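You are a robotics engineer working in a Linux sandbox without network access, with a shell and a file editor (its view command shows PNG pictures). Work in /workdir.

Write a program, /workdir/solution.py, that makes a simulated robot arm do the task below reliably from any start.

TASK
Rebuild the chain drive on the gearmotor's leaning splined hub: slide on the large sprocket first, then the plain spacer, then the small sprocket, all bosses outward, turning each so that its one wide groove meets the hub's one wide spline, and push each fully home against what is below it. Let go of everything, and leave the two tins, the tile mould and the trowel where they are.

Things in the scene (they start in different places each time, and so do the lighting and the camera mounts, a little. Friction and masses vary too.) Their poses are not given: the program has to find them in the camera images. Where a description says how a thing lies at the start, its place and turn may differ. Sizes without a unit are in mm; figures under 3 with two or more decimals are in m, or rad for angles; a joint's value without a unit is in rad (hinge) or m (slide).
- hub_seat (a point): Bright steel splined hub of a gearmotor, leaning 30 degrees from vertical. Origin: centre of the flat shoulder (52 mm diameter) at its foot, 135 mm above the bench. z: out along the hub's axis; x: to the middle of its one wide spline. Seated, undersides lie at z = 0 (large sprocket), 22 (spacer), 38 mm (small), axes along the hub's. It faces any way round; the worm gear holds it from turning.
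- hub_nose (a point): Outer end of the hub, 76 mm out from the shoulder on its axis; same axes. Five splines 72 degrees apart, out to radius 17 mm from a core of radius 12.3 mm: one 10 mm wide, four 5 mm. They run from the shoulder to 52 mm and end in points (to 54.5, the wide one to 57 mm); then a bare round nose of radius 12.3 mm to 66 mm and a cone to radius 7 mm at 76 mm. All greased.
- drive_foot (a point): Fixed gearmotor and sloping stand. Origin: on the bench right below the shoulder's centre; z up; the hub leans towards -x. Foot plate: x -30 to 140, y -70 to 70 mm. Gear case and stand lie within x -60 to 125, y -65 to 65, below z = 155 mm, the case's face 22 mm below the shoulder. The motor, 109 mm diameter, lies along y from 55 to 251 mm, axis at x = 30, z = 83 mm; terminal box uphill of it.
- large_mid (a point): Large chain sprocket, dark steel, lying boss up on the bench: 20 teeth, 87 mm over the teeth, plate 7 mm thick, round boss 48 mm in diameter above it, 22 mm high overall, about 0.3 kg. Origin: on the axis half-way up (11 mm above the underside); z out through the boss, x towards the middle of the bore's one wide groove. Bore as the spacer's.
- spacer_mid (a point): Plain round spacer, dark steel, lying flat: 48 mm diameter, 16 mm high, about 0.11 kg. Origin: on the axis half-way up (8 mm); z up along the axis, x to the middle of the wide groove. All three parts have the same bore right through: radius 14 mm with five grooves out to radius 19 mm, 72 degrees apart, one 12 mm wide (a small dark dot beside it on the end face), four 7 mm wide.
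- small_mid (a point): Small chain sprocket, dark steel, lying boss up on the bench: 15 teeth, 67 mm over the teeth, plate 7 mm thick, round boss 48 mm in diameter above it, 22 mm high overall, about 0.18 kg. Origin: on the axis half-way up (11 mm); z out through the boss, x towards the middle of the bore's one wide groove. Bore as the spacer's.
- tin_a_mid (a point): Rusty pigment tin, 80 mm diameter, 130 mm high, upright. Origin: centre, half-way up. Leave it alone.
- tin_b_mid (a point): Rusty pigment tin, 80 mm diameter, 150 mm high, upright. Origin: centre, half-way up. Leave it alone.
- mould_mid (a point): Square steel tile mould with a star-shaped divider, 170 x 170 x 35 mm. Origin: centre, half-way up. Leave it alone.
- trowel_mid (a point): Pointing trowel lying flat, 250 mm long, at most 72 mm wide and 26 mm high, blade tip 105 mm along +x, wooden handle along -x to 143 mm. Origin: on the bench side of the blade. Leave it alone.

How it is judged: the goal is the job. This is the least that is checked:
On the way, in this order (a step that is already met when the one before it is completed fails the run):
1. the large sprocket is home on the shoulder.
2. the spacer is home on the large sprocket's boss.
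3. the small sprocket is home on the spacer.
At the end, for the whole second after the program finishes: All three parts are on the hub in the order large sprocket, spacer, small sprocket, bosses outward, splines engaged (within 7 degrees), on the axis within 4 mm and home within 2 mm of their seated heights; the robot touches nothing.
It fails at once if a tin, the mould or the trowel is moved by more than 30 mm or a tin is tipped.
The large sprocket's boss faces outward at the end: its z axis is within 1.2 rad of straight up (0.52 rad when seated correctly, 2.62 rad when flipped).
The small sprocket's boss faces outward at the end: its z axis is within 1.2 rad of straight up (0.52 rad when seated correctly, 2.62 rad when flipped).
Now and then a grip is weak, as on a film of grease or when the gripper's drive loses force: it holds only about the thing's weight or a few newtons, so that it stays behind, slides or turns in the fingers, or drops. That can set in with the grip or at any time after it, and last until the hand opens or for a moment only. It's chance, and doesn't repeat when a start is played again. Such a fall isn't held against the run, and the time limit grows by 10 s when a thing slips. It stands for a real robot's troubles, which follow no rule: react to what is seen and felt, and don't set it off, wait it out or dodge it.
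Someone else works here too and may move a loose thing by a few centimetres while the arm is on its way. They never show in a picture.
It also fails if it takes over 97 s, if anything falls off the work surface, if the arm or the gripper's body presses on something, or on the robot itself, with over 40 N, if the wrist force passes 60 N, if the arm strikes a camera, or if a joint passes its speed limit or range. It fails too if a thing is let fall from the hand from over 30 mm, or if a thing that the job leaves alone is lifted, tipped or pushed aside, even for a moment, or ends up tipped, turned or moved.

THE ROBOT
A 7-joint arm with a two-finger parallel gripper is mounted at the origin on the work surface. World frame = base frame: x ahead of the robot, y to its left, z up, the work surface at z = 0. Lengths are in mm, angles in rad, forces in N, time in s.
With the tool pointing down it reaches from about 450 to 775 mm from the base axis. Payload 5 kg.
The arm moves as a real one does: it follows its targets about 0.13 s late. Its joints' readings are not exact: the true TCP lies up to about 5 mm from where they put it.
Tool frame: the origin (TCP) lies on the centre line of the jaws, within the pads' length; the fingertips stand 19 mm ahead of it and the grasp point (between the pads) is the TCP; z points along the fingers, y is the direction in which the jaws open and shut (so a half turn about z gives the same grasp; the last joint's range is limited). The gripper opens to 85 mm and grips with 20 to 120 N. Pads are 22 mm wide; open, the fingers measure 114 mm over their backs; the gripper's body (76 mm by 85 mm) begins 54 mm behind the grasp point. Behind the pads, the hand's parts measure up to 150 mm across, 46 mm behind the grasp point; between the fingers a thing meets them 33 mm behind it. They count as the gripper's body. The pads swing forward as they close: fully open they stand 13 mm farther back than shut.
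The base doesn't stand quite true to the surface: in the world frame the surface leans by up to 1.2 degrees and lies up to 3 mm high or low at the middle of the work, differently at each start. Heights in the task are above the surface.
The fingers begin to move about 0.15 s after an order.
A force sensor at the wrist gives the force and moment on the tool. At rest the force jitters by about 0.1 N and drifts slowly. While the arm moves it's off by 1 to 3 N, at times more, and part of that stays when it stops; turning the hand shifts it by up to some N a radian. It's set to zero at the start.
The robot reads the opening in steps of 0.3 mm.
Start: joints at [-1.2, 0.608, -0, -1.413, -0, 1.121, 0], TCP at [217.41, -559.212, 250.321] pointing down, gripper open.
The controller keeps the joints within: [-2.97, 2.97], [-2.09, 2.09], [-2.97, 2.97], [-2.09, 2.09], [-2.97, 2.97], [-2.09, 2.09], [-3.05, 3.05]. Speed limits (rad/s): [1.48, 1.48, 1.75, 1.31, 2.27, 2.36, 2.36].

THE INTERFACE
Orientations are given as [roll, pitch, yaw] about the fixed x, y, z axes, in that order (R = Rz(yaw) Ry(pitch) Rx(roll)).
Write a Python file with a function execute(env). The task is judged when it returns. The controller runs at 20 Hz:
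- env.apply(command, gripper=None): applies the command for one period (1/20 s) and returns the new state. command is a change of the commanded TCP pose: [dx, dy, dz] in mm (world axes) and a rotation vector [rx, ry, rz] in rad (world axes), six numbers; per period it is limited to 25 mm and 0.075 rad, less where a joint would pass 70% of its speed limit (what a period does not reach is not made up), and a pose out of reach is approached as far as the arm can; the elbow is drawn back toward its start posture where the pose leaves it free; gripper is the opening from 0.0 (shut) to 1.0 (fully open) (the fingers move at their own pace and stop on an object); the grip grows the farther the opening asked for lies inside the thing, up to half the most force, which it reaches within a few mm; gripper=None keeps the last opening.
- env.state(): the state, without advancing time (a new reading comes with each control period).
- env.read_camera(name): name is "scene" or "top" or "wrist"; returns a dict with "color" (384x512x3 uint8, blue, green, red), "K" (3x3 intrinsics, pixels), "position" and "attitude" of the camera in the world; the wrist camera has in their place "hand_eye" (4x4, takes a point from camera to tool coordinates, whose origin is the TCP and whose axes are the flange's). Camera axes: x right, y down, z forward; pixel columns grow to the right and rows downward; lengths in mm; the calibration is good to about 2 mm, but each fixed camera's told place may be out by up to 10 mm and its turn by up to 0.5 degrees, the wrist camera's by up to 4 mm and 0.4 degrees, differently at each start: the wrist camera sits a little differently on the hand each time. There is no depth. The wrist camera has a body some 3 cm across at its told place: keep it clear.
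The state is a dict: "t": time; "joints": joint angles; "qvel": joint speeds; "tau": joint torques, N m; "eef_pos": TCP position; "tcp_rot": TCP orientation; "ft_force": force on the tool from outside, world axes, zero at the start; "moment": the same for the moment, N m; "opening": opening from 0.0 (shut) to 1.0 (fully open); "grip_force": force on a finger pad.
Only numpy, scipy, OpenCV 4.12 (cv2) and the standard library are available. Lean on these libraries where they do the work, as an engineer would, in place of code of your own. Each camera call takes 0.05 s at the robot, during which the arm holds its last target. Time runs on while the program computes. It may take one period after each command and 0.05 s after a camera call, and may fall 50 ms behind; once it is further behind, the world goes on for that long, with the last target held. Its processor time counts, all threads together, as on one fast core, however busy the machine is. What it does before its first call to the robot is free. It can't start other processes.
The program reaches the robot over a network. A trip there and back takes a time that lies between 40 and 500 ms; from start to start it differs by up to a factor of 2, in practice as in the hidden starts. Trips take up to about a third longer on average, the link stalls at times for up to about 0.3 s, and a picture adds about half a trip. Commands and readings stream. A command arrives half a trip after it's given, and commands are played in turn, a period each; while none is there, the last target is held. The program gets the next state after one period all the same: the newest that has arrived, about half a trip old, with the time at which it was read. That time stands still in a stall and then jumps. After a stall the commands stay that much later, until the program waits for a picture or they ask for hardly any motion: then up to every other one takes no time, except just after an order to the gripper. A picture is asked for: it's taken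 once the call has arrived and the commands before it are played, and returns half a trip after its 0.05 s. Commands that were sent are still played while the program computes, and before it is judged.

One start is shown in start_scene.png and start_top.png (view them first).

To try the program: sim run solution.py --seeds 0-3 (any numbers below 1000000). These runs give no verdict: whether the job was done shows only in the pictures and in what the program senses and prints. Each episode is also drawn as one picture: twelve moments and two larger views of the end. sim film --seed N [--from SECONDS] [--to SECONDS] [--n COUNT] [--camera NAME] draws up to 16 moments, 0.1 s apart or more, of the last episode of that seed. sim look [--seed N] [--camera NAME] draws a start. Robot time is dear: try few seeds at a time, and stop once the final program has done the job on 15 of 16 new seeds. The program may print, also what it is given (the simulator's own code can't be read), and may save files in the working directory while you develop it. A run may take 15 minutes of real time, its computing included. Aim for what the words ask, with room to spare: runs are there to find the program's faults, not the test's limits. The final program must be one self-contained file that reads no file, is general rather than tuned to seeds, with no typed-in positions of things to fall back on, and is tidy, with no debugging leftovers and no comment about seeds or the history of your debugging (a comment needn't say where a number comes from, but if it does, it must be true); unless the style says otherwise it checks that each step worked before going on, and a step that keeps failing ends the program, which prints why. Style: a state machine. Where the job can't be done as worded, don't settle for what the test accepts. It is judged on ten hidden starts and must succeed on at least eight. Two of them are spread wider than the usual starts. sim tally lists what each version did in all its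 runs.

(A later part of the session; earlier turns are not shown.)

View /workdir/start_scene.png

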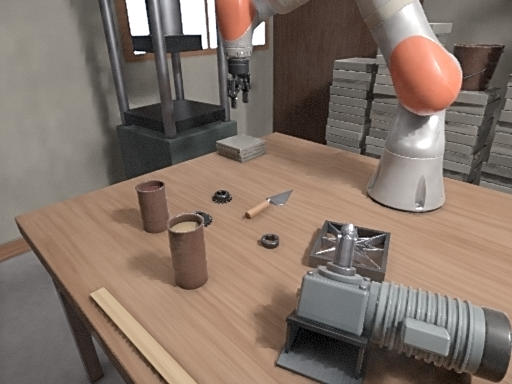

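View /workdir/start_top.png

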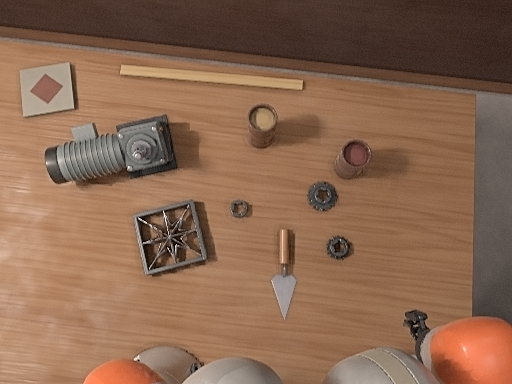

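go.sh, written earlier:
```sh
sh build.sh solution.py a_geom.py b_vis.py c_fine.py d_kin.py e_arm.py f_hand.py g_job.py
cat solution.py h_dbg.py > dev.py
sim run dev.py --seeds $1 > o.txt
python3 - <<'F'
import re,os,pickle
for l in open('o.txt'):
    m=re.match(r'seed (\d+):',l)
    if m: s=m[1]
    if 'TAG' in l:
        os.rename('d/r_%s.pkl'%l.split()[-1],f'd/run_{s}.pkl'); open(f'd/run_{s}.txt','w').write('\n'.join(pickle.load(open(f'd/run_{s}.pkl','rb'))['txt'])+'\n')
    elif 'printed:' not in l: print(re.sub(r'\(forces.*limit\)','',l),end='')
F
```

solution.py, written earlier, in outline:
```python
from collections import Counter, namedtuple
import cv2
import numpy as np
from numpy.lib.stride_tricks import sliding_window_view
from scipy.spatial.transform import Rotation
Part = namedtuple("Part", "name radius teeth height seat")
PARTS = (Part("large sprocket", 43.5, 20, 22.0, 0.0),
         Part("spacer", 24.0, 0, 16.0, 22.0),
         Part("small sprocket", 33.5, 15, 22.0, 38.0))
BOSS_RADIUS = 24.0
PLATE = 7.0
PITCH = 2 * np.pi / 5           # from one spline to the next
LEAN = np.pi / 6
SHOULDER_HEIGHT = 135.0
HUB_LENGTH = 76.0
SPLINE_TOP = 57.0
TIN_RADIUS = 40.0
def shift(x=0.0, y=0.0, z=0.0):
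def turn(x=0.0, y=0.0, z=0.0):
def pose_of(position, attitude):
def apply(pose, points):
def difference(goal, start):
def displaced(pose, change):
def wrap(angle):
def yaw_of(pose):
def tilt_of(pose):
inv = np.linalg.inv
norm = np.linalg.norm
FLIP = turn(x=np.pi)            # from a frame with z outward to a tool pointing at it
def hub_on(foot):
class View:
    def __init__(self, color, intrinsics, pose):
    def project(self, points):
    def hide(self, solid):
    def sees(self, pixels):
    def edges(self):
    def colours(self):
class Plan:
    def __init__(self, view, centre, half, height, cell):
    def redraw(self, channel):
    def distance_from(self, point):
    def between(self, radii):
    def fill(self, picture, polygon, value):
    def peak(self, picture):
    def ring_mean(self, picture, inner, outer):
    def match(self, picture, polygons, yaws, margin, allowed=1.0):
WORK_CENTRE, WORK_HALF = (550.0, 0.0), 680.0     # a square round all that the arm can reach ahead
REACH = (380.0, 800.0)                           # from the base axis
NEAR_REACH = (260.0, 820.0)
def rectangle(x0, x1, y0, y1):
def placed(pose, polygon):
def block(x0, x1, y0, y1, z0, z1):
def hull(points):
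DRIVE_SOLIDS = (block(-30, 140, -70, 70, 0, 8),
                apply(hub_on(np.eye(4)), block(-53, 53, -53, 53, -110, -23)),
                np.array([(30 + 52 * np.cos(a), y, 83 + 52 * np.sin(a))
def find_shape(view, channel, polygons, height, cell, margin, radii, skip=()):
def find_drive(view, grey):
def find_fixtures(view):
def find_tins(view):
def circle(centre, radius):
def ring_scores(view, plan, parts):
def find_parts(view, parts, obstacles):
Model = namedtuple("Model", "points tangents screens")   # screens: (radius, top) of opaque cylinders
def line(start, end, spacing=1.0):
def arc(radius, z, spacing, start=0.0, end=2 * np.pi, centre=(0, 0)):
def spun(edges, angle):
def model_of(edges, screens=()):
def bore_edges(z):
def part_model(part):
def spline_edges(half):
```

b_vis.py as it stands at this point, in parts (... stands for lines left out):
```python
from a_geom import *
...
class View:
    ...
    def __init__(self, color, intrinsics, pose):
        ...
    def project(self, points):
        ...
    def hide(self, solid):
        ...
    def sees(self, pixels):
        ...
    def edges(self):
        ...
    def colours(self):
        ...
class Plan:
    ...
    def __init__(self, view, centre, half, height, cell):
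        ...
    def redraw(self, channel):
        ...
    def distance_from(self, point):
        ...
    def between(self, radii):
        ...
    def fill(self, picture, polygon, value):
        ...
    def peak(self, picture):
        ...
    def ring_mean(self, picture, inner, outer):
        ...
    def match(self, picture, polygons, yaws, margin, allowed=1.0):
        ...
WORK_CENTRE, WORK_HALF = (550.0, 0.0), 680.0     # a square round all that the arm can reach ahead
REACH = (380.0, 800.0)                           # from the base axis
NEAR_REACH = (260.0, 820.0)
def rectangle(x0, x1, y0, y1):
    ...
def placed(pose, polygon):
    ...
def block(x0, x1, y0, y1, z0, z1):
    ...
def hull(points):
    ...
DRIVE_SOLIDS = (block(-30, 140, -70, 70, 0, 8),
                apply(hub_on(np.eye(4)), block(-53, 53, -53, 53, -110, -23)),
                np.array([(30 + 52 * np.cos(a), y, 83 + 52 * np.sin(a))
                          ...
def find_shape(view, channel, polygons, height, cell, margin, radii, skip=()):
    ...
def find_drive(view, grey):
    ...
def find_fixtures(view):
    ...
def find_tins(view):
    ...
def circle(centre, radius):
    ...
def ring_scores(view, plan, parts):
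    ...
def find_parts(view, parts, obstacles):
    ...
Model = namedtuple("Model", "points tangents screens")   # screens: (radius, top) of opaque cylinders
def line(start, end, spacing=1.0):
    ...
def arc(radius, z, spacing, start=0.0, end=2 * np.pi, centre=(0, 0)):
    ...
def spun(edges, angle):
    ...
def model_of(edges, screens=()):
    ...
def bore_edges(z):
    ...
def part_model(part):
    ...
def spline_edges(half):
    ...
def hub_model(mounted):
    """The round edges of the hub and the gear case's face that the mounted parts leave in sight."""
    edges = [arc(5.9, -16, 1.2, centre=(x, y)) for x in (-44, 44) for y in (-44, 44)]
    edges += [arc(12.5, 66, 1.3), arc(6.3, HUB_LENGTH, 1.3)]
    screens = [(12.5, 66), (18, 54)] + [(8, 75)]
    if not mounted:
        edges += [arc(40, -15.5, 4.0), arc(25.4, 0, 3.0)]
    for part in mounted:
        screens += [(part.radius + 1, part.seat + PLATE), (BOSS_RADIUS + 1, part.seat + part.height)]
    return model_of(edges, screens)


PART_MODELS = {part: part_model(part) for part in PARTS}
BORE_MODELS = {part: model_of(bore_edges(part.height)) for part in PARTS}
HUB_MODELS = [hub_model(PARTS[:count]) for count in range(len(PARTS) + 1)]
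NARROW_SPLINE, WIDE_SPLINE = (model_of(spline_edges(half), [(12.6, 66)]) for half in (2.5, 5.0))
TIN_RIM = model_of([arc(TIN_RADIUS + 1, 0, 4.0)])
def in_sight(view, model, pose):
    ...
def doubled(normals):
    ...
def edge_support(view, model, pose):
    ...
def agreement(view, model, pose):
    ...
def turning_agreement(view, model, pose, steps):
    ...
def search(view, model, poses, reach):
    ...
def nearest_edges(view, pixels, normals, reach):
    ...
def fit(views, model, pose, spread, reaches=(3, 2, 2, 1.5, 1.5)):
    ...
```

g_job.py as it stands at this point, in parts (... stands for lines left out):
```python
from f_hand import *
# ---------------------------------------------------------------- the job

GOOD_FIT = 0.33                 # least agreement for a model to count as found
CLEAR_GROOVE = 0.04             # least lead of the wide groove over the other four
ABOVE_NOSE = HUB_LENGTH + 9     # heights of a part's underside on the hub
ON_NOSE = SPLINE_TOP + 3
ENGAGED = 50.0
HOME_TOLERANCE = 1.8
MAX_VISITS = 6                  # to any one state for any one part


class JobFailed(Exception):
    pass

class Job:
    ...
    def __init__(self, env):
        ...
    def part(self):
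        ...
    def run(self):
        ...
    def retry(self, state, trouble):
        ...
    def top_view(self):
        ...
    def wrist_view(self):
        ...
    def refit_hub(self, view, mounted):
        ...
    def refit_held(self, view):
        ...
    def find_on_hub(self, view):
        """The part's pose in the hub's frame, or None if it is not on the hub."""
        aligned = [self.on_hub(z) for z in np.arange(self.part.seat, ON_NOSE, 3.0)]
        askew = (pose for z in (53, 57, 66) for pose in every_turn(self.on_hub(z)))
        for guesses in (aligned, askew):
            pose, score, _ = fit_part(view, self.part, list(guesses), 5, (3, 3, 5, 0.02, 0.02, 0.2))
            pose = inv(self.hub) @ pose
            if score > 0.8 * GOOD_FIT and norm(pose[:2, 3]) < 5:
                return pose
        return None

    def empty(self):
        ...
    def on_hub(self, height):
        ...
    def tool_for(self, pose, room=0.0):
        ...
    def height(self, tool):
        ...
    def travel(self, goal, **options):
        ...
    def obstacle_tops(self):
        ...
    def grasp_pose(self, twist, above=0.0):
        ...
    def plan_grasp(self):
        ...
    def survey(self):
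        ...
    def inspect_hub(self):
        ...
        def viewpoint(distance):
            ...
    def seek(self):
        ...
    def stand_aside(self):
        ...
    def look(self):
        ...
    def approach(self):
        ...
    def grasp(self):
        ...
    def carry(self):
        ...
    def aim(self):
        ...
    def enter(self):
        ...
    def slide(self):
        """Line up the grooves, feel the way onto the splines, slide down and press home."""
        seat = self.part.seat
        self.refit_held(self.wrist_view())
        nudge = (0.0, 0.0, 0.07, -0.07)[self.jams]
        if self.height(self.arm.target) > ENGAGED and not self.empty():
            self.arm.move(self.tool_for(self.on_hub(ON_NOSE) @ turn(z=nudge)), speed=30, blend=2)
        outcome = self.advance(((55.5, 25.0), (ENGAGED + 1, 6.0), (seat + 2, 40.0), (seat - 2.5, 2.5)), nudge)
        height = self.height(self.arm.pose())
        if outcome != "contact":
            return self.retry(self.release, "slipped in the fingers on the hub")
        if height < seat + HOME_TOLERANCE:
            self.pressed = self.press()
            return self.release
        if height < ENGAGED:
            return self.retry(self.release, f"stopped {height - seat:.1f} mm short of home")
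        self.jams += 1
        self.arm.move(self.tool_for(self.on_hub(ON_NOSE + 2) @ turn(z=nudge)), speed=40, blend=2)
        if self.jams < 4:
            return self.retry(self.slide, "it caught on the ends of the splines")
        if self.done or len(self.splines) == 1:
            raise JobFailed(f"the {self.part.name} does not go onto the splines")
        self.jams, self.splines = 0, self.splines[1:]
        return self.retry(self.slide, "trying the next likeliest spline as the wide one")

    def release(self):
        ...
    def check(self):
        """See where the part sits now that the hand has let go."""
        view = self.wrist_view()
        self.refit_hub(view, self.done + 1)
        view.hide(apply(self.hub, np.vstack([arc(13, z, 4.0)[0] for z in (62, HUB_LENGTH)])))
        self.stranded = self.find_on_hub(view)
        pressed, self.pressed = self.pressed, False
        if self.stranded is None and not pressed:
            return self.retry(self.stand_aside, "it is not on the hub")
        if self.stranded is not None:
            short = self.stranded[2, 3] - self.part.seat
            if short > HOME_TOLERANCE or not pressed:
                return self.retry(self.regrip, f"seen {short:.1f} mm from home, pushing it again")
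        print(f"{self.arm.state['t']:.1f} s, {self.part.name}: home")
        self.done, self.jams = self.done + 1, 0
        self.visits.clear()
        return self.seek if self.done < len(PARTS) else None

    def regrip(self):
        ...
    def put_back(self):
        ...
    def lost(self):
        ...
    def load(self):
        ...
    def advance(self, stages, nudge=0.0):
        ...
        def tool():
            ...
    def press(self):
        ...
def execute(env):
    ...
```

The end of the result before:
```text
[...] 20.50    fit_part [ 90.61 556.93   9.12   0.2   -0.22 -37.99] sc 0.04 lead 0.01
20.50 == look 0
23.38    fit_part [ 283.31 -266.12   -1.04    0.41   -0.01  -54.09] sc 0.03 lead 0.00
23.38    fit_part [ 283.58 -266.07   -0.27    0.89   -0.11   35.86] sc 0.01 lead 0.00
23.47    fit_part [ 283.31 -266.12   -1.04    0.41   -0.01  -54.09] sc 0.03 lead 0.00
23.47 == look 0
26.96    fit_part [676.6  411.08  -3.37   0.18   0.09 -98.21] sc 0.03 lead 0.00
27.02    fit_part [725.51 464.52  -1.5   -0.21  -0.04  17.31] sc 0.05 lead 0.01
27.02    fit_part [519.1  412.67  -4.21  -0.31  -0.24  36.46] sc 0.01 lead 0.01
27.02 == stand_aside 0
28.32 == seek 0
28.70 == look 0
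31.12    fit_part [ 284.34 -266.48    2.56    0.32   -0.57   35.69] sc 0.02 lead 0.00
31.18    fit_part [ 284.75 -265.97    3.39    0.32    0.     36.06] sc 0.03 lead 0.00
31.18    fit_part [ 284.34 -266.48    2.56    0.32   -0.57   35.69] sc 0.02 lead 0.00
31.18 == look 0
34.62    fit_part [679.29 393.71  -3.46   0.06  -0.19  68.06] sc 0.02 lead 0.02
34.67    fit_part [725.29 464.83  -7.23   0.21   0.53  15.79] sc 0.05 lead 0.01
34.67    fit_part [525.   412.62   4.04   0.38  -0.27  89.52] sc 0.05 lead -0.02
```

```bash
cd /workdir; cat > sh.py <<'E'
import pickle,sys,cv2,numpy as np
r=pickle.load(open(f'd/run_{sys.argv[1]}.pkl','rb')); t0,t1=map(float,sys.argv[2:4])
I=[cv2.putText(c['color'].copy(),'%s %.1f'%(n,s['t']),(5,20),0,.6,(0,255,0),2) for n,k,c,s,j in r['pics'] if t0<=s['t']<=t1][:12]
while len(I)%3: I.append(I[0]*0)
cv2.imwrite('m.png',np.vstack([np.hstack(I[i:i+3]) for i in range(0,len(I),3)]))
E
cat > lg.py <<'E'
import pickle,sys
from solution import *
np.set_printoptions(precision=2,suppress=True,linewidth=200)
r=pickle.load(open(f'd/run_{sys.argv[1]}.pkl','rb')); t0,t1=map(float,sys.argv[2:4])
H=[j['hub'] for n,k,c,s,j in r['pics'] if s['t']<=t1][-1]
for n,c,g,s in r['log']:
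    if t0<=s['t']<=t1: print(n,'%.2f'%s['t'],g,s['eef_pos'][2].round(1),apply(inv(H),s['eef_pos']),H[:3,:3].T@s['ft_force'],H[:3,:3].T@s['moment'],'%.1f %.1f'%(s['opening']*85,s['grip_force']))
E
python3 sh.py 1 4 18; python3 lg.py 1 15.5 16.7
```

View /workdir/m.png

```text
slide 15.53 None 174.8 [-0.67  0.31 44.85] [-0.64  0.99 -2.7 ] [-0.    0.83 -0.01] 47.6 6.5
slide 15.53 None 174.8 [-0.67  0.31 44.85] [-0.64  0.99 -2.7 ] [-0.    0.83 -0.01] 47.6 6.5
slide 15.64 None 171.2 [-0.68  0.32 40.7 ] [-1.27  0.69 -2.57] [ 0.    0.85 -0.  ] 47.6 6.5
slide 15.69 None 169.5 [-0.69  0.32 38.85] [-0.64  0.83 -3.05] [ 0.01  0.83 -0.  ] 47.6 6.5
slide 15.73 None 168.3 [-0.69  0.32 37.42] [-0.72  1.25 -2.8 ] [ 0.01  0.85 -0.01] 47.6 6.5
slide 15.79 None 166.5 [-0.68  0.32 35.33] [-0.89  0.85 -2.76] [ 0.03  0.88 -0.01] 47.6 6.5
slide 15.84 None 164.8 [-0.69  0.31 33.43] [-1.29  0.59 -2.6 ] [ 0.01  0.88 -0.01] 47.6 6.5
slide 15.90 None 162.9 [-0.71  0.31 31.16] [-1.17  0.89 -3.36] [ 0.01  0.88 -0.  ] 47.6 6.5
slide 15.94 None 161.6 [-0.71  0.33 29.75] [-0.34  0.33 -3.02] [ 0.01  0.83 -0.01] 47.6 6.4
slide 16.00 None 160.5 [-0.71  0.36 28.44] [-1.49  0.56  6.64] [ 0.01  0.87 -0.  ] 47.6 7.0
slide 16.04 None 160.2 [-0.64  0.36 28.06] [-2.65  2.17 15.25] [0.24 1.07 0.03] 47.6 7.4
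release 16.09 0.7764705882352941 160.0 [-0.58  0.33 27.85] [-2.82  1.95 16.3 ] [0.22 1.13 0.02] 47.6 7.5
release 16.13 None 160.0 [-0.56  0.32 27.75] [-2.63  2.2  16.11] [0.29 1.08 0.02] 47.6 7.6
release 16.19 None 160.1 [-0.57  0.25 27.9 ] [-1.77  1.07  7.33] [0.07 0.99 0.02] 47.6 7.1
release 16.24 None 160.2 [-0.63  0.28 28.1 ] [-0.47  0.64 -2.27] [-0.06  0.75 -0.  ] 47.6 6.5
release 16.29 None 160.3 [-0.63  0.28 28.23] [-0.26  0.49 -2.31] [-0.04  0.75 -0.  ] 47.6 6.5
release 16.34 None 160.5 [-0.55  0.27 28.33] [0.37 0.68 0.6 ] [0.02 0.56 0.  ] 52.3 0.0
release 16.39 None 160.5 [-0.5   0.26 28.39] [0.36 0.8  0.54] [0.01 0.56 0.  ] 59.4 0.0
release 16.44 None 160.6 [-0.49  0.28 28.42] [0.4  0.68 0.51] [0.02 0.56 0.01] 65.3 0.0
release 16.49 None 160.6 [-0.49  0.29 28.46] [0.43 0.82 0.12] [0.   0.56 0.01] 65.9 0.0
release 16.54 None 161.1 [-0.55  0.3  29.07] [ 0.37  0.92 -0.76] [0.01 0.56 0.01] 65.9 0.0
release 16.59 None 162.8 [-0.69  0.35 31.11] [ 0.35  1.21 -1.64] [0.02 0.58 0.01] 65.9 0.0
release 16.64 None 166.4 [-0.67  0.35 35.17] [ 0.86  0.52 -1.94] [0.02 0.57 0.01] 65.9 0.0
release 16.69 None 171.9 [-0.64  0.34 41.48] [ 0.96  0.13 -1.66] [0.02 0.58 0.01] 65.9 0.0
```

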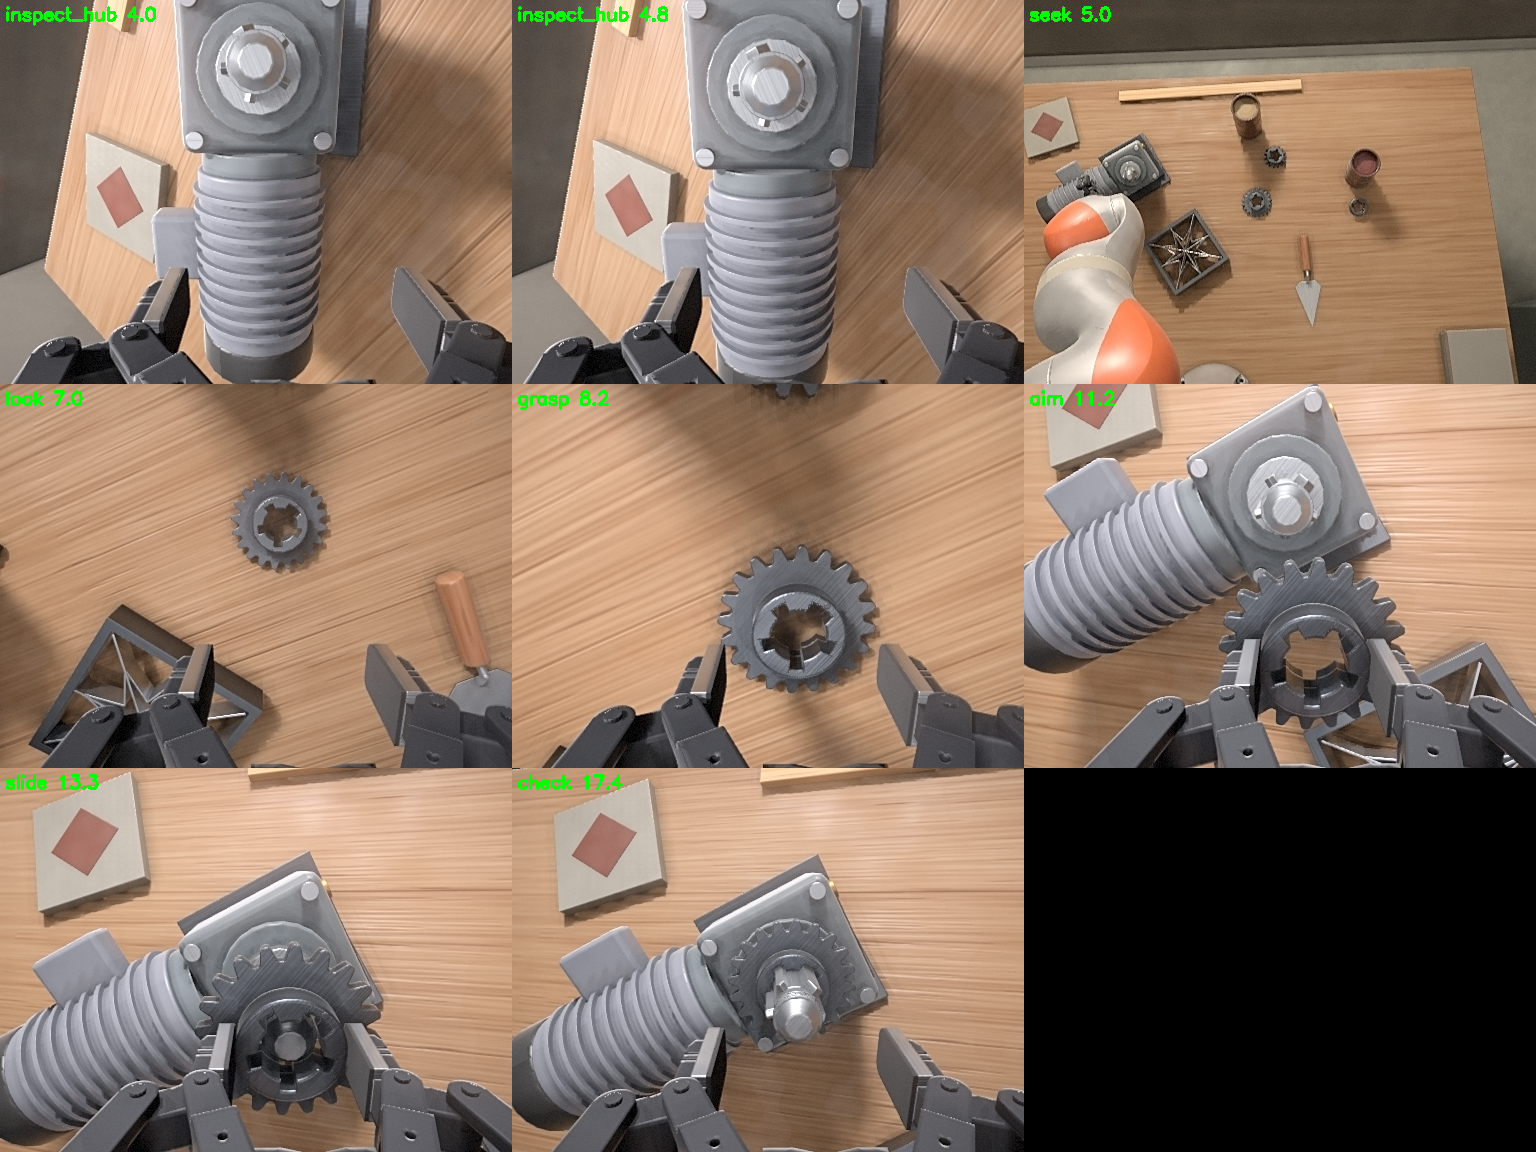

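```bash
cd /workdir; cat > off.py <<'E'
import pickle,sys
from solution import *
np.set_printoptions(precision=2,suppress=True,linewidth=200)
P=lambda p:None if p is None else np.r_[p[:3,3],np.degrees([*p[:2,2],yaw_of(p)])]
def views(seed):
    for n,k,c,s,j in pickle.load(open(f'd/run_{seed}.pkl','rb'))['pics']:
        if k=='wrist' and n!='survey':
            T=pose_of(s['eef_pos'],s['tcp_rot']); v=View(c['color'],c['K'],T@j['mount']); v.tool=T; hide_fingers(v,s['opening']*85); v.color=c['color']; yield n,v,s,j
def draw(v,items,centre,r=70,size=700):
    c=v.project(centre); f=size/(2*r); im=cv2.warpAffine(v.color,np.array([[f,0,(r-c[0])*f],[0,f,(r-c[1])*f]]),(size,size),flags=cv2.INTER_CUBIC)
    for (m,p),col in zip(items,[(0,255,0),(0,0,255),(255,0,0)]):
        for q in in_sight(v,m,p)[1]: cv2.circle(im,tuple(((q-c+r)*f).round().astype(int)),1,col,-1)
    return im
E
cat > t4.py <<'E'
from off import *
I=[]
for n,v,s,j in views(1):
    if n=='check':
        H=fit([v],HUB_MODELS[1],j['hub'],(5,5,5,.003,.003,.003)); v.hide(apply(H,np.vstack([arc(r,z,4.)[0] for r,z in((17,30),(17,54),(13,66),(8,76))])))
        for sp in(.02,.001):
            p,sc,l=fit_part(v,PARTS[0],[H@turn(z=j['splines'][0])@shift(z=z) for z in(0,3)],3,(3,3,5,sp,sp,.2)); print(P(inv(H)@p),sc)
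        I.append(draw(v,[(HUB_MODELS[1],H),(PART_MODELS[PARTS[0]],p)],apply(H,(0,0,10)),90)); print(P(H@inv(hub_on(np.eye(4)))))
    if n=='aim':
        H=fit([v],HUB_MODELS[0],j['hub'],(5,5,5,.003,.003,.003)); I.append(draw(v,[(HUB_MODELS[0],H)],H[:3,3],60))
    if n in('aim','slide'):
        for sp in(.3,.0001):
            g=shift(*j['held'][:3,3])@turn(z=yaw_of(j['held']))@FLIP
            p,sc,l=fit_part(v,PARTS[0],[v.tool@g],3,(3,3,5,sp,sp,.2)); print(n,P(inv(v.tool)@p),sc)
        if n=='aim': I.append(draw(v,[(PART_MODELS[PARTS[0]],p)],apply(p,(0,0,10)),100))
cv2.imwrite('m.png',np.hstack(I))
E
python3 t4.py
```

View /workdir/m.png

```text
aim [-0.52  0.03 26.28  1.57 -0.14 39.07] 0.5608422359537678
aim [ 1.12 -0.2  24.48  0.   -0.   38.93] 0.5472585507762678
slide [-0.52  0.02 25.74  2.04  0.02 39.12] 0.4930413886849175
slide [ 0.08  0.02 25.3   0.    0.   38.98] 0.3328107597349921
[ -1.02   0.12   1.02   0.38  -0.02 -67.29] 0.2642588269887827
[ -0.76   0.1    1.47   0.    -0.   -67.24] 0.2574838547354644
[617.1  195.2    1.34   0.52  -0.15  30.11]
```

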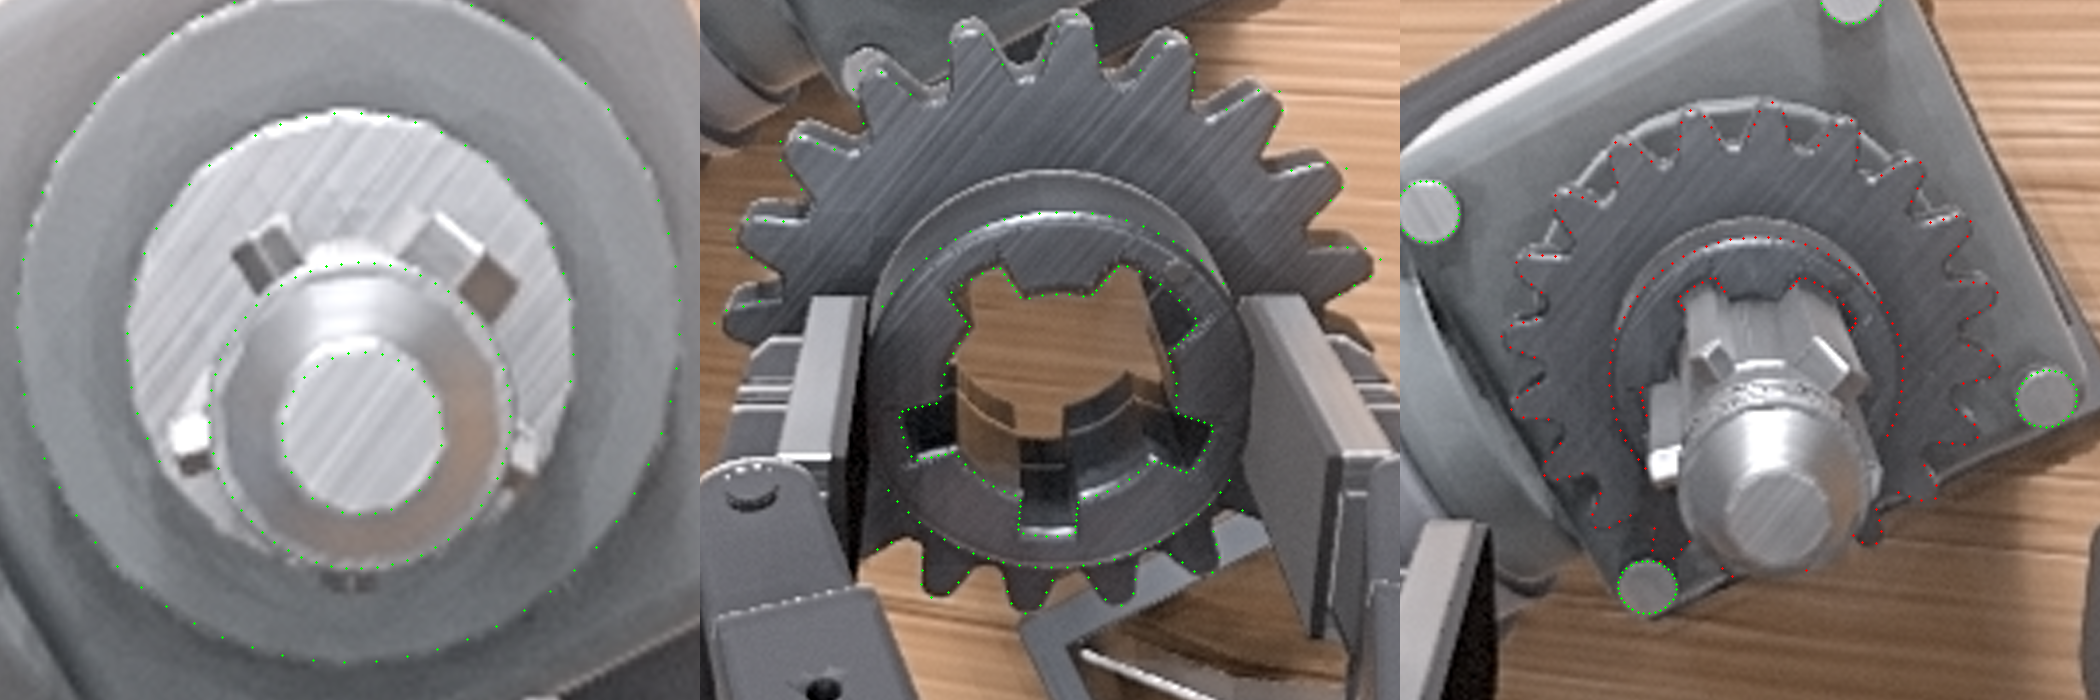

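```bash
cd /workdir; python3 - <<'E'
s=open('b_vis.py').read()
s=s.replace("arc(5.9, -16,","arc(5.9, -17.3,").replace("arc(12.5, 66, 1.3), arc(6.3, HUB_LENGTH, 1.3)","arc(12.5, 65.2, 1.3), arc(6.5, HUB_LENGTH - 0.5, 1.3)").replace("[(12.5, 66), (18, 54)] + [(8, 75)]","[(18, 54), (12.5, 65), (8, 75)]").replace("arc(40, -15.5, 4.0), arc(25.4, 0, 3.0)","arc(40, -16.8, 4.0), arc(25.4, -0.5, 3.0)")
open('b_vis.py','w').write(s)
s=open('g_job.py').read()
s=s.replace("score > 0.8 * GOOD_FIT and","score > 0.5 * GOOD_FIT and")
s=s.replace("(seat + 2, 40.0), (seat - 2.5, 2.5))","(seat + 4, 40.0), (seat - 3, 5.0))").replace("HOME_TOLERANCE = 1.8","HOME_TOLERANCE = 3.0")
s=s.replace("np.vstack([arc(13, z, 4.0)[0] for z in (62, HUB_LENGTH)])","np.vstack([arc(r, z, 4.0)[0] for r, z in (\n            (13, self.part.seat + self.part.height), (13, 66), (8, HUB_LENGTH))])")
open('g_job.py','w').write(s)
E
sh go.sh 1-3; cat d/run_1.txt; grep -hE "advance|find_on|press|spline_t|plan_g|refit_h" d/run_[23].txt
```

```text
seed 1: ran (40.66 s, 0.94 s of it while the program computed)
  peaks : {'wrist_N': 12.88, 'joint_speed': 0.58}
    9.7 s, large sprocket: slipped out of the fingers
    16.6 s, large sprocket: slipped out of the fingers over the hub
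    17.6 s, large sprocket: seen -0.2 mm from home, pushing it again
    20.1 s, large sprocket: no grip on the hub
    21.4 s, large sprocket: seen 1.5 mm from home, pushing it again
    23.9 s, large sprocket: no grip on the hub
    25.2 s, large sprocket: seen 1.5 mm from home, pushing it again
    27.7 s, large sprocket: no grip on the hub
    29.1 s, large sprocket: seen 1.6 mm from home, pushing it again
    31.6 s, large sprocket: no grip on the hub
    32.9 s, large sprocket: seen 1.5 mm from home, pushing it again
    35.4 s, large sprocket: no grip on the hub
    36.7 s, large sprocket: seen 1.4 mm from home, pushing it again
    39.2 s, large sprocket: no grip on the hub
    Stopped: 'release' keeps failing for the large sprocket: no grip on the hub
seed 2: ran (75.93 s, 1.5 s of it while the program computed)
  peaks : {'wrist_N': 24.08, 'joint_speed': 0.59}; upsets: ['large was moved 19 mm at 7.6 s']
    21.8 s, large sprocket: home
    26.3 s, spacer: it has moved and needs another grasp
    28.1 s, spacer: it has moved and needs another grasp
    41.1 s, spacer: home
    55.1 s, small sprocket: slipped in the fingers on the hub
    56.2 s, small sprocket: seen 0.6 mm from home, pushing it again
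    58.4 s, small sprocket: no grip on the hub
    59.5 s, small sprocket: seen 0.5 mm from home, pushing it again
    61.6 s, small sprocket: no grip on the hub
    62.7 s, small sprocket: seen 0.5 mm from home, pushing it again
    64.9 s, small sprocket: no grip on the hub
    66.0 s, small sprocket: seen 0.3 mm from home, pushing it again
    68.1 s, small sprocket: no grip on the hub
    69.2 s, small sprocket: seen 1.0 mm from home, pushing it again
    71.3 s, small sprocket: no grip on the hub
    72.5 s, small sprocket: seen 0.7 mm from home, pushing it again
    74.5 s, small sprocket: no grip on the hub
    Stopped: 'release' keeps failing for the small sprocket: no grip on the hub
seed 3: ran (73.1 s, 1.89 s of it while the program computed)
  peaks : {'wrist_N': 18.84, 'joint_speed': 0.58}; upsets: ['large was moved 25 mm at 1.8 s']
    21.8 s, large sprocket: home
    35.0 s, spacer: slipped in the fingers on the hub
    36.4 s, spacer: seen 0.4 mm from home, pushing it again
    38.9 s, spacer: no grip on the hub
    40.3 s, spacer: seen -0.4 mm from home, pushing it again
    42.7 s, spacer: no grip on the hub
    44.1 s, spacer: seen -0.4 mm from home, pushing it again
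    46.5 s, spacer: no grip on the hub
    47.9 s, spacer: it is not on the hub
    51.9 s, spacer: not where it was expected
    57.0 s, spacer: not where it was expected
    62.0 s, spacer: not where it was expected
    66.2 s, spacer: not where it was expected
    71.6 s, spacer: not where it was expected
    Stopped: 'look' keeps failing for the spacer: not where it was expected
seed 1 drawn, picture: /workdir/pics/film_29_1.png
seed 2 drawn, picture: /workdir/pics/film_29_2.png
seed 3 drawn, picture: /workdir/pics/film_29_3.png
3 run
0.00 == survey 0
0.82 == inspect_hub 0
4.78    refit_hub True [-0.04 -0.16  0.16  0.01 -0.03 -0.03] 0.68
4.78    spline_turns [ 2.37 -1.16  1.58 -2.42]
4.78 == seek 0
5.12 == look 0
6.94    fit_part [ 552.95 -126.9     5.75    1.03    0.22  -63.17] sc 0.53 lead 0.15
6.94 == approach 0
7.00    plan_grasp [-0.2 84.7] [12.95 -9.4 ]
7.75 == grasp 0
8.15    fit_part [ 553.1  -127.11    4.41    0.61   -0.39  -63.44] sc 0.62 lead 0.22
9.37 == carry 0
9.67 == lost 0
9.92 == look 0
10.88    fit_part [ 552.03 -126.56    4.62    0.65    0.66  -70.12] sc 0.53 lead 0.16
10.88 == approach 0
10.92    plan_grasp [-0.2  85.62] [12.95 -9.4 ]
11.57 == grasp 0
12.06    fit_part [ 552.23 -126.77    4.42    0.78   -0.43  -70.04] sc 0.59 lead 0.21
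13.30 == carry 0
14.66 == aim 0
15.12    fit_part [528.37 156.12 183.17 -22.38 -13.94 -39.26] sc 0.54 lead 0.13
15.12    refit_held True [-0.56  0.01 26.67  1.4  -0.07 45.83] grip 30.7
15.12    refit_hub True [-0.67 -0.51 -0.09  0.01  0.05  0.06] 0.68
15.63 == enter 0
16.63    advance empty h 72.54 [2.05 0.23 2.93] [-0.02  0.44  0.29 -1.91  0.13  0.29 -0.06]
16.63 == release 0
17.23 == check 0
17.64    refit_hub True [-0.28  0.01  0.35 -0.02  0.15  0.05] 0.60
17.64    fit_part [617.02 194.27 136.72 -24.21 -14.45 -39.67] sc 0.24 lead 0.09
17.64    find_on_hub [-0.92  0.09 -0.21  0.18 -0.14 -0.33]
17.64 == regrip 0
20.14 == release 0
20.99 == check 0
21.40    refit_hub True [0.06 0.03 0.08 0.04 0.09 0.03] 0.58
21.40    fit_part [616.85 194.14 138.69 -24.47 -14.86 -39.57] sc 0.23 lead 0.07
21.40    find_on_hub [-0.19  0.04  1.53 -0.37 -0.46 -0.25]
21.40 == regrip 0
23.90 == release 0
24.75 == check 0
25.23    refit_hub True [ 0.02 -0.01 -0.07 -0.01  0.06  0.02] 0.57
25.23    fit_part [616.84 193.98 138.57 -24.28 -14.41 -40.04] sc 0.23 lead 0.06
25.23    find_on_hub [-0.34 -0.09  1.54  0.1  -0.22 -0.74]
25.23 == regrip 0
27.73 == release 0
28.57 == check 0
29.07    refit_hub True [ 0.01  0.01  0.08 -0.03  0.01  0.  ] 0.59
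29.07    fit_part [616.75 193.96 138.73 -24.31 -14.   -40.14] sc 0.25 lead 0.07
29.07    find_on_hub [-0.35 -0.07  1.64  0.34  0.13 -0.72]
29.07 == regrip 0
31.57 == release 0
32.42 == check 0
32.91    refit_hub True [-0.01  0.01  0.03 -0.03  0.01  0.  ] 0.59
32.91    fit_part [616.91 194.34 138.79 -24.43 -14.91 -39.49] sc 0.22 lead 0.07
32.91    find_on_hub [-0.02  0.17  1.49 -0.28 -0.6  -0.22]
32.91 == regrip 0
35.39 == release 0
36.23 == check 0
36.72    refit_hub True [ 0.01  0.   -0.13  0.02  0.    0.  ] 0.58
36.72    fit_part [616.73 194.02 138.36 -24.18 -13.93 -40.02] sc 0.26 lead 0.06
36.72    find_on_hub [-0.52 -0.02  1.4   0.52  0.12 -0.63]
36.72 == regrip 0
5.01    refit_hub True [ 0.1  -0.2   0.37  0.08  0.04  0.02] 0.61
5.01    spline_turns [ 1.49  0.62  0.8  -0.64]
7.92    plan_grasp [-2.   23.78] [ 10.86 -11.1 ]
13.93    refit_held True [ -1.25   0.89  28.46   1.55  -1.32 -77.22] grip 32.9
13.93    refit_hub True [ 0.79 -1.34  0.42  0.09  0.09  0.07] 0.60
15.82    advance arrived h 60.69 [-0.6   0.85  0.1 ] [ 0.15  0.34  0.03 -2.07 -0.47  0.2   1.34]
16.05    refit_held True [ -1.99   0.89  28.43   3.25  -1.36 -77.37] grip 9.0
20.47    advance contact h -2.60 [-4.05  2.26 17.84] [ 0.34  0.52 -0.2  -2.03 -0.48  0.04  1.4 ]
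20.47    press True h -2.60 [-4.05  2.26 17.84] [ 0.34  0.52 -0.2  -2.03 -0.48  0.04  1.4 ]
21.81    refit_hub True [-0.24  0.42  0.82  0.01  0.12 -0.03] 0.53
21.81    find_on_hub [ -1.81  -0.5   -0.92   0.11  -0.18 143.83]
24.41    plan_grasp [ 0.9  24.68] [-10.17  -0.44]
26.34    plan_grasp [ 0.9  24.17] [-10.17  -0.44]
28.06    plan_grasp [ 0.9  24.79] [-10.17  -0.44]
34.42    refit_held True [   1.33    0.3    16.78    0.14    0.01 -103.93] grip 38.4
34.42    refit_hub True [-0.67  0.68 -1.24 -0.11  0.09 -0.05] 0.63
36.38    advance arrived h 60.74 [-1.16  0.29  0.31] [ 0.34  0.38 -0.18 -2.04 -0.08  0.21  1.45]
36.60    refit_held True [   1.55    0.38   16.4    -0.4    -0.29 -103.98] grip 10.9
39.84    advance contact h 21.62 [-2.64 -0.51 17.97] [ 0.28  0.48 -0.13 -2.   -0.06  0.14  1.43]
39.84    press True h 21.62 [-2.64 -0.51 17.97] [ 0.28  0.48 -0.13 -2.   -0.06  0.14  1.43]
41.13    refit_hub True [ 0.7  -0.42  1.51  0.06 -0.02  0.07] 0.65
41.13    find_on_hub [-1.29 -0.36 22.11 -0.14 -0.33  0.59]
43.42    plan_grasp [-0.2  41.63] [-7.21 -2.93]
49.81    refit_held True [  1.86   0.13  25.51  -0.19   0.   111.72] grip 32.0
49.81    refit_hub True [ 1.88 -0.47 -1.59 -0.16 -0.1  -0.03] 0.66
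51.67    advance arrived h 60.32 [ 0.32 -1.12  0.15] [ 0.04  0.36  0.15 -2.04 -0.53  0.25 -1.91]
51.90    refit_held True [  3.92  -0.23  28.78  -3.48   1.38 113.07] grip 1.3
55.06    advance arrived h 35.77 [-0.21 -1.68  4.55] [ 0.29  0.41 -0.13 -2.07 -0.52  0.1  -1.9 ]
56.24    refit_hub True [-0.51  0.48  0.45 -0.01 -0.05 -0.13] 0.60
56.24    find_on_hub [-1.68 -0.26 38.56  0.07 -0.33  0.34]
59.49    refit_hub True [ 0.05 -0.16  0.04  0.07 -0.02 -0.03] 0.60
59.49    find_on_hub [-1.66 -0.22 38.47 -0.42  0.07  0.36]
62.72    refit_hub True [ 0.03  0.   -0.24  0.02 -0.02 -0.  ] 0.59
62.72    find_on_hub [-1.65 -0.12 38.54 -0.02 -0.    0.48]
65.99    refit_hub True [-0.01  0.05 -0.03  0.05 -0.01 -0.01] 0.59
65.99    find_on_hub [-1.57 -0.2  38.3  -0.2  -0.03  0.63]
69.20    refit_hub True [-0.01 -0.06 -0.05  0.01 -0.03 -0.01] 0.59
69.20    find_on_hub [-1.94  0.1  39.02  0.1  -0.15  0.39]
72.46    refit_hub True [ 0.    0.03 -0.02  0.01  0.    0.  ] 0.59
72.46    find_on_hub [-1.75 -0.01 38.71 -0.12 -0.17  0.54]
4.57    refit_hub True [-0.09 -0.12  0.33  0.04  0.02  0.04] 0.61
4.57    spline_turns [ 1.96 -2.52  1.3   1.25]
6.91    plan_grasp [-2.2 24.8] [1.89 7.5 ]
14.03    refit_held True [ -0.97   0.23  27.78   1.42   0.16 138.52] grip 30.8
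14.03    refit_hub True [-0.72 -1.   -1.04  0.2   0.05  0.  ] 0.58
16.18    advance arrived h 60.58 [-0.02 -0.23  0.06] [-0.38  0.36  0.47 -2.08 -0.09  0.24 -0.1 ]
16.46    refit_held True [ -1.42   0.32  27.57   2.53  -0.05 138.57] grip 3.9
20.37    advance contact h -0.99 [-0.75  1.56 11.79] [-0.25  0.51  0.34 -2.08 -0.05  0.01 -0.15]
20.37    press True h -0.99 [-0.75  1.56 11.79] [-0.25  0.51  0.34 -2.08 -0.05  0.01 -0.15]
21.83    refit_hub True [-0.3   0.45  0.38 -0.02  0.03  0.05] 0.49
21.83    find_on_hub [-0.37 -0.19  1.48 -0.75  0.25  0.17]
23.51    plan_grasp [-1.1  25.05] [-1.6  9.6]
29.17    refit_held True [  1.78  -0.07  16.04   0.9    1.69 137.3 ] grip 36.9
29.17    refit_hub True [ 0.54 -0.36 -0.04  0.13  0.03 -0.06] 0.58
31.07    advance arrived h 60.67 [ 0.19 -0.12 -0.46] [-0.18  0.37  0.27 -2.08  0.04  0.21 -0.16]
31.36    refit_held True [  0.19   0.21  17.6    2.28   0.38 136.22] grip 5.2
35.02    advance arrived h 19.71 [-0.57  0.06  1.25] [-0.22  0.48  0.3  -2.08  0.06  0.06 -0.2 ]
36.44    refit_hub True [-0.45  0.47  0.06 -0.02  0.02  0.04] 0.51
36.44    find_on_hub [-1.36 -0.27 22.39  0.1   1.09 -0.48]
40.33    refit_hub True [ 0.01 -0.09  0.29 -0.04 -0.05  0.07] 0.52
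40.33    find_on_hub [ -1.39  -0.19  21.57  -0.17   1.25 -72.18]
44.12    refit_hub True [ 0.05  0.08 -0.04  0.03  0.03 -0.03] 0.53
44.12    find_on_hub [ -1.44  -0.32  21.57  -0.31   1.12 -71.99]
47.88    refit_hub True [ 0.01 -0.01 -0.07 -0.    0.01  0.03] 0.52
47.88    find_on_hub None
```

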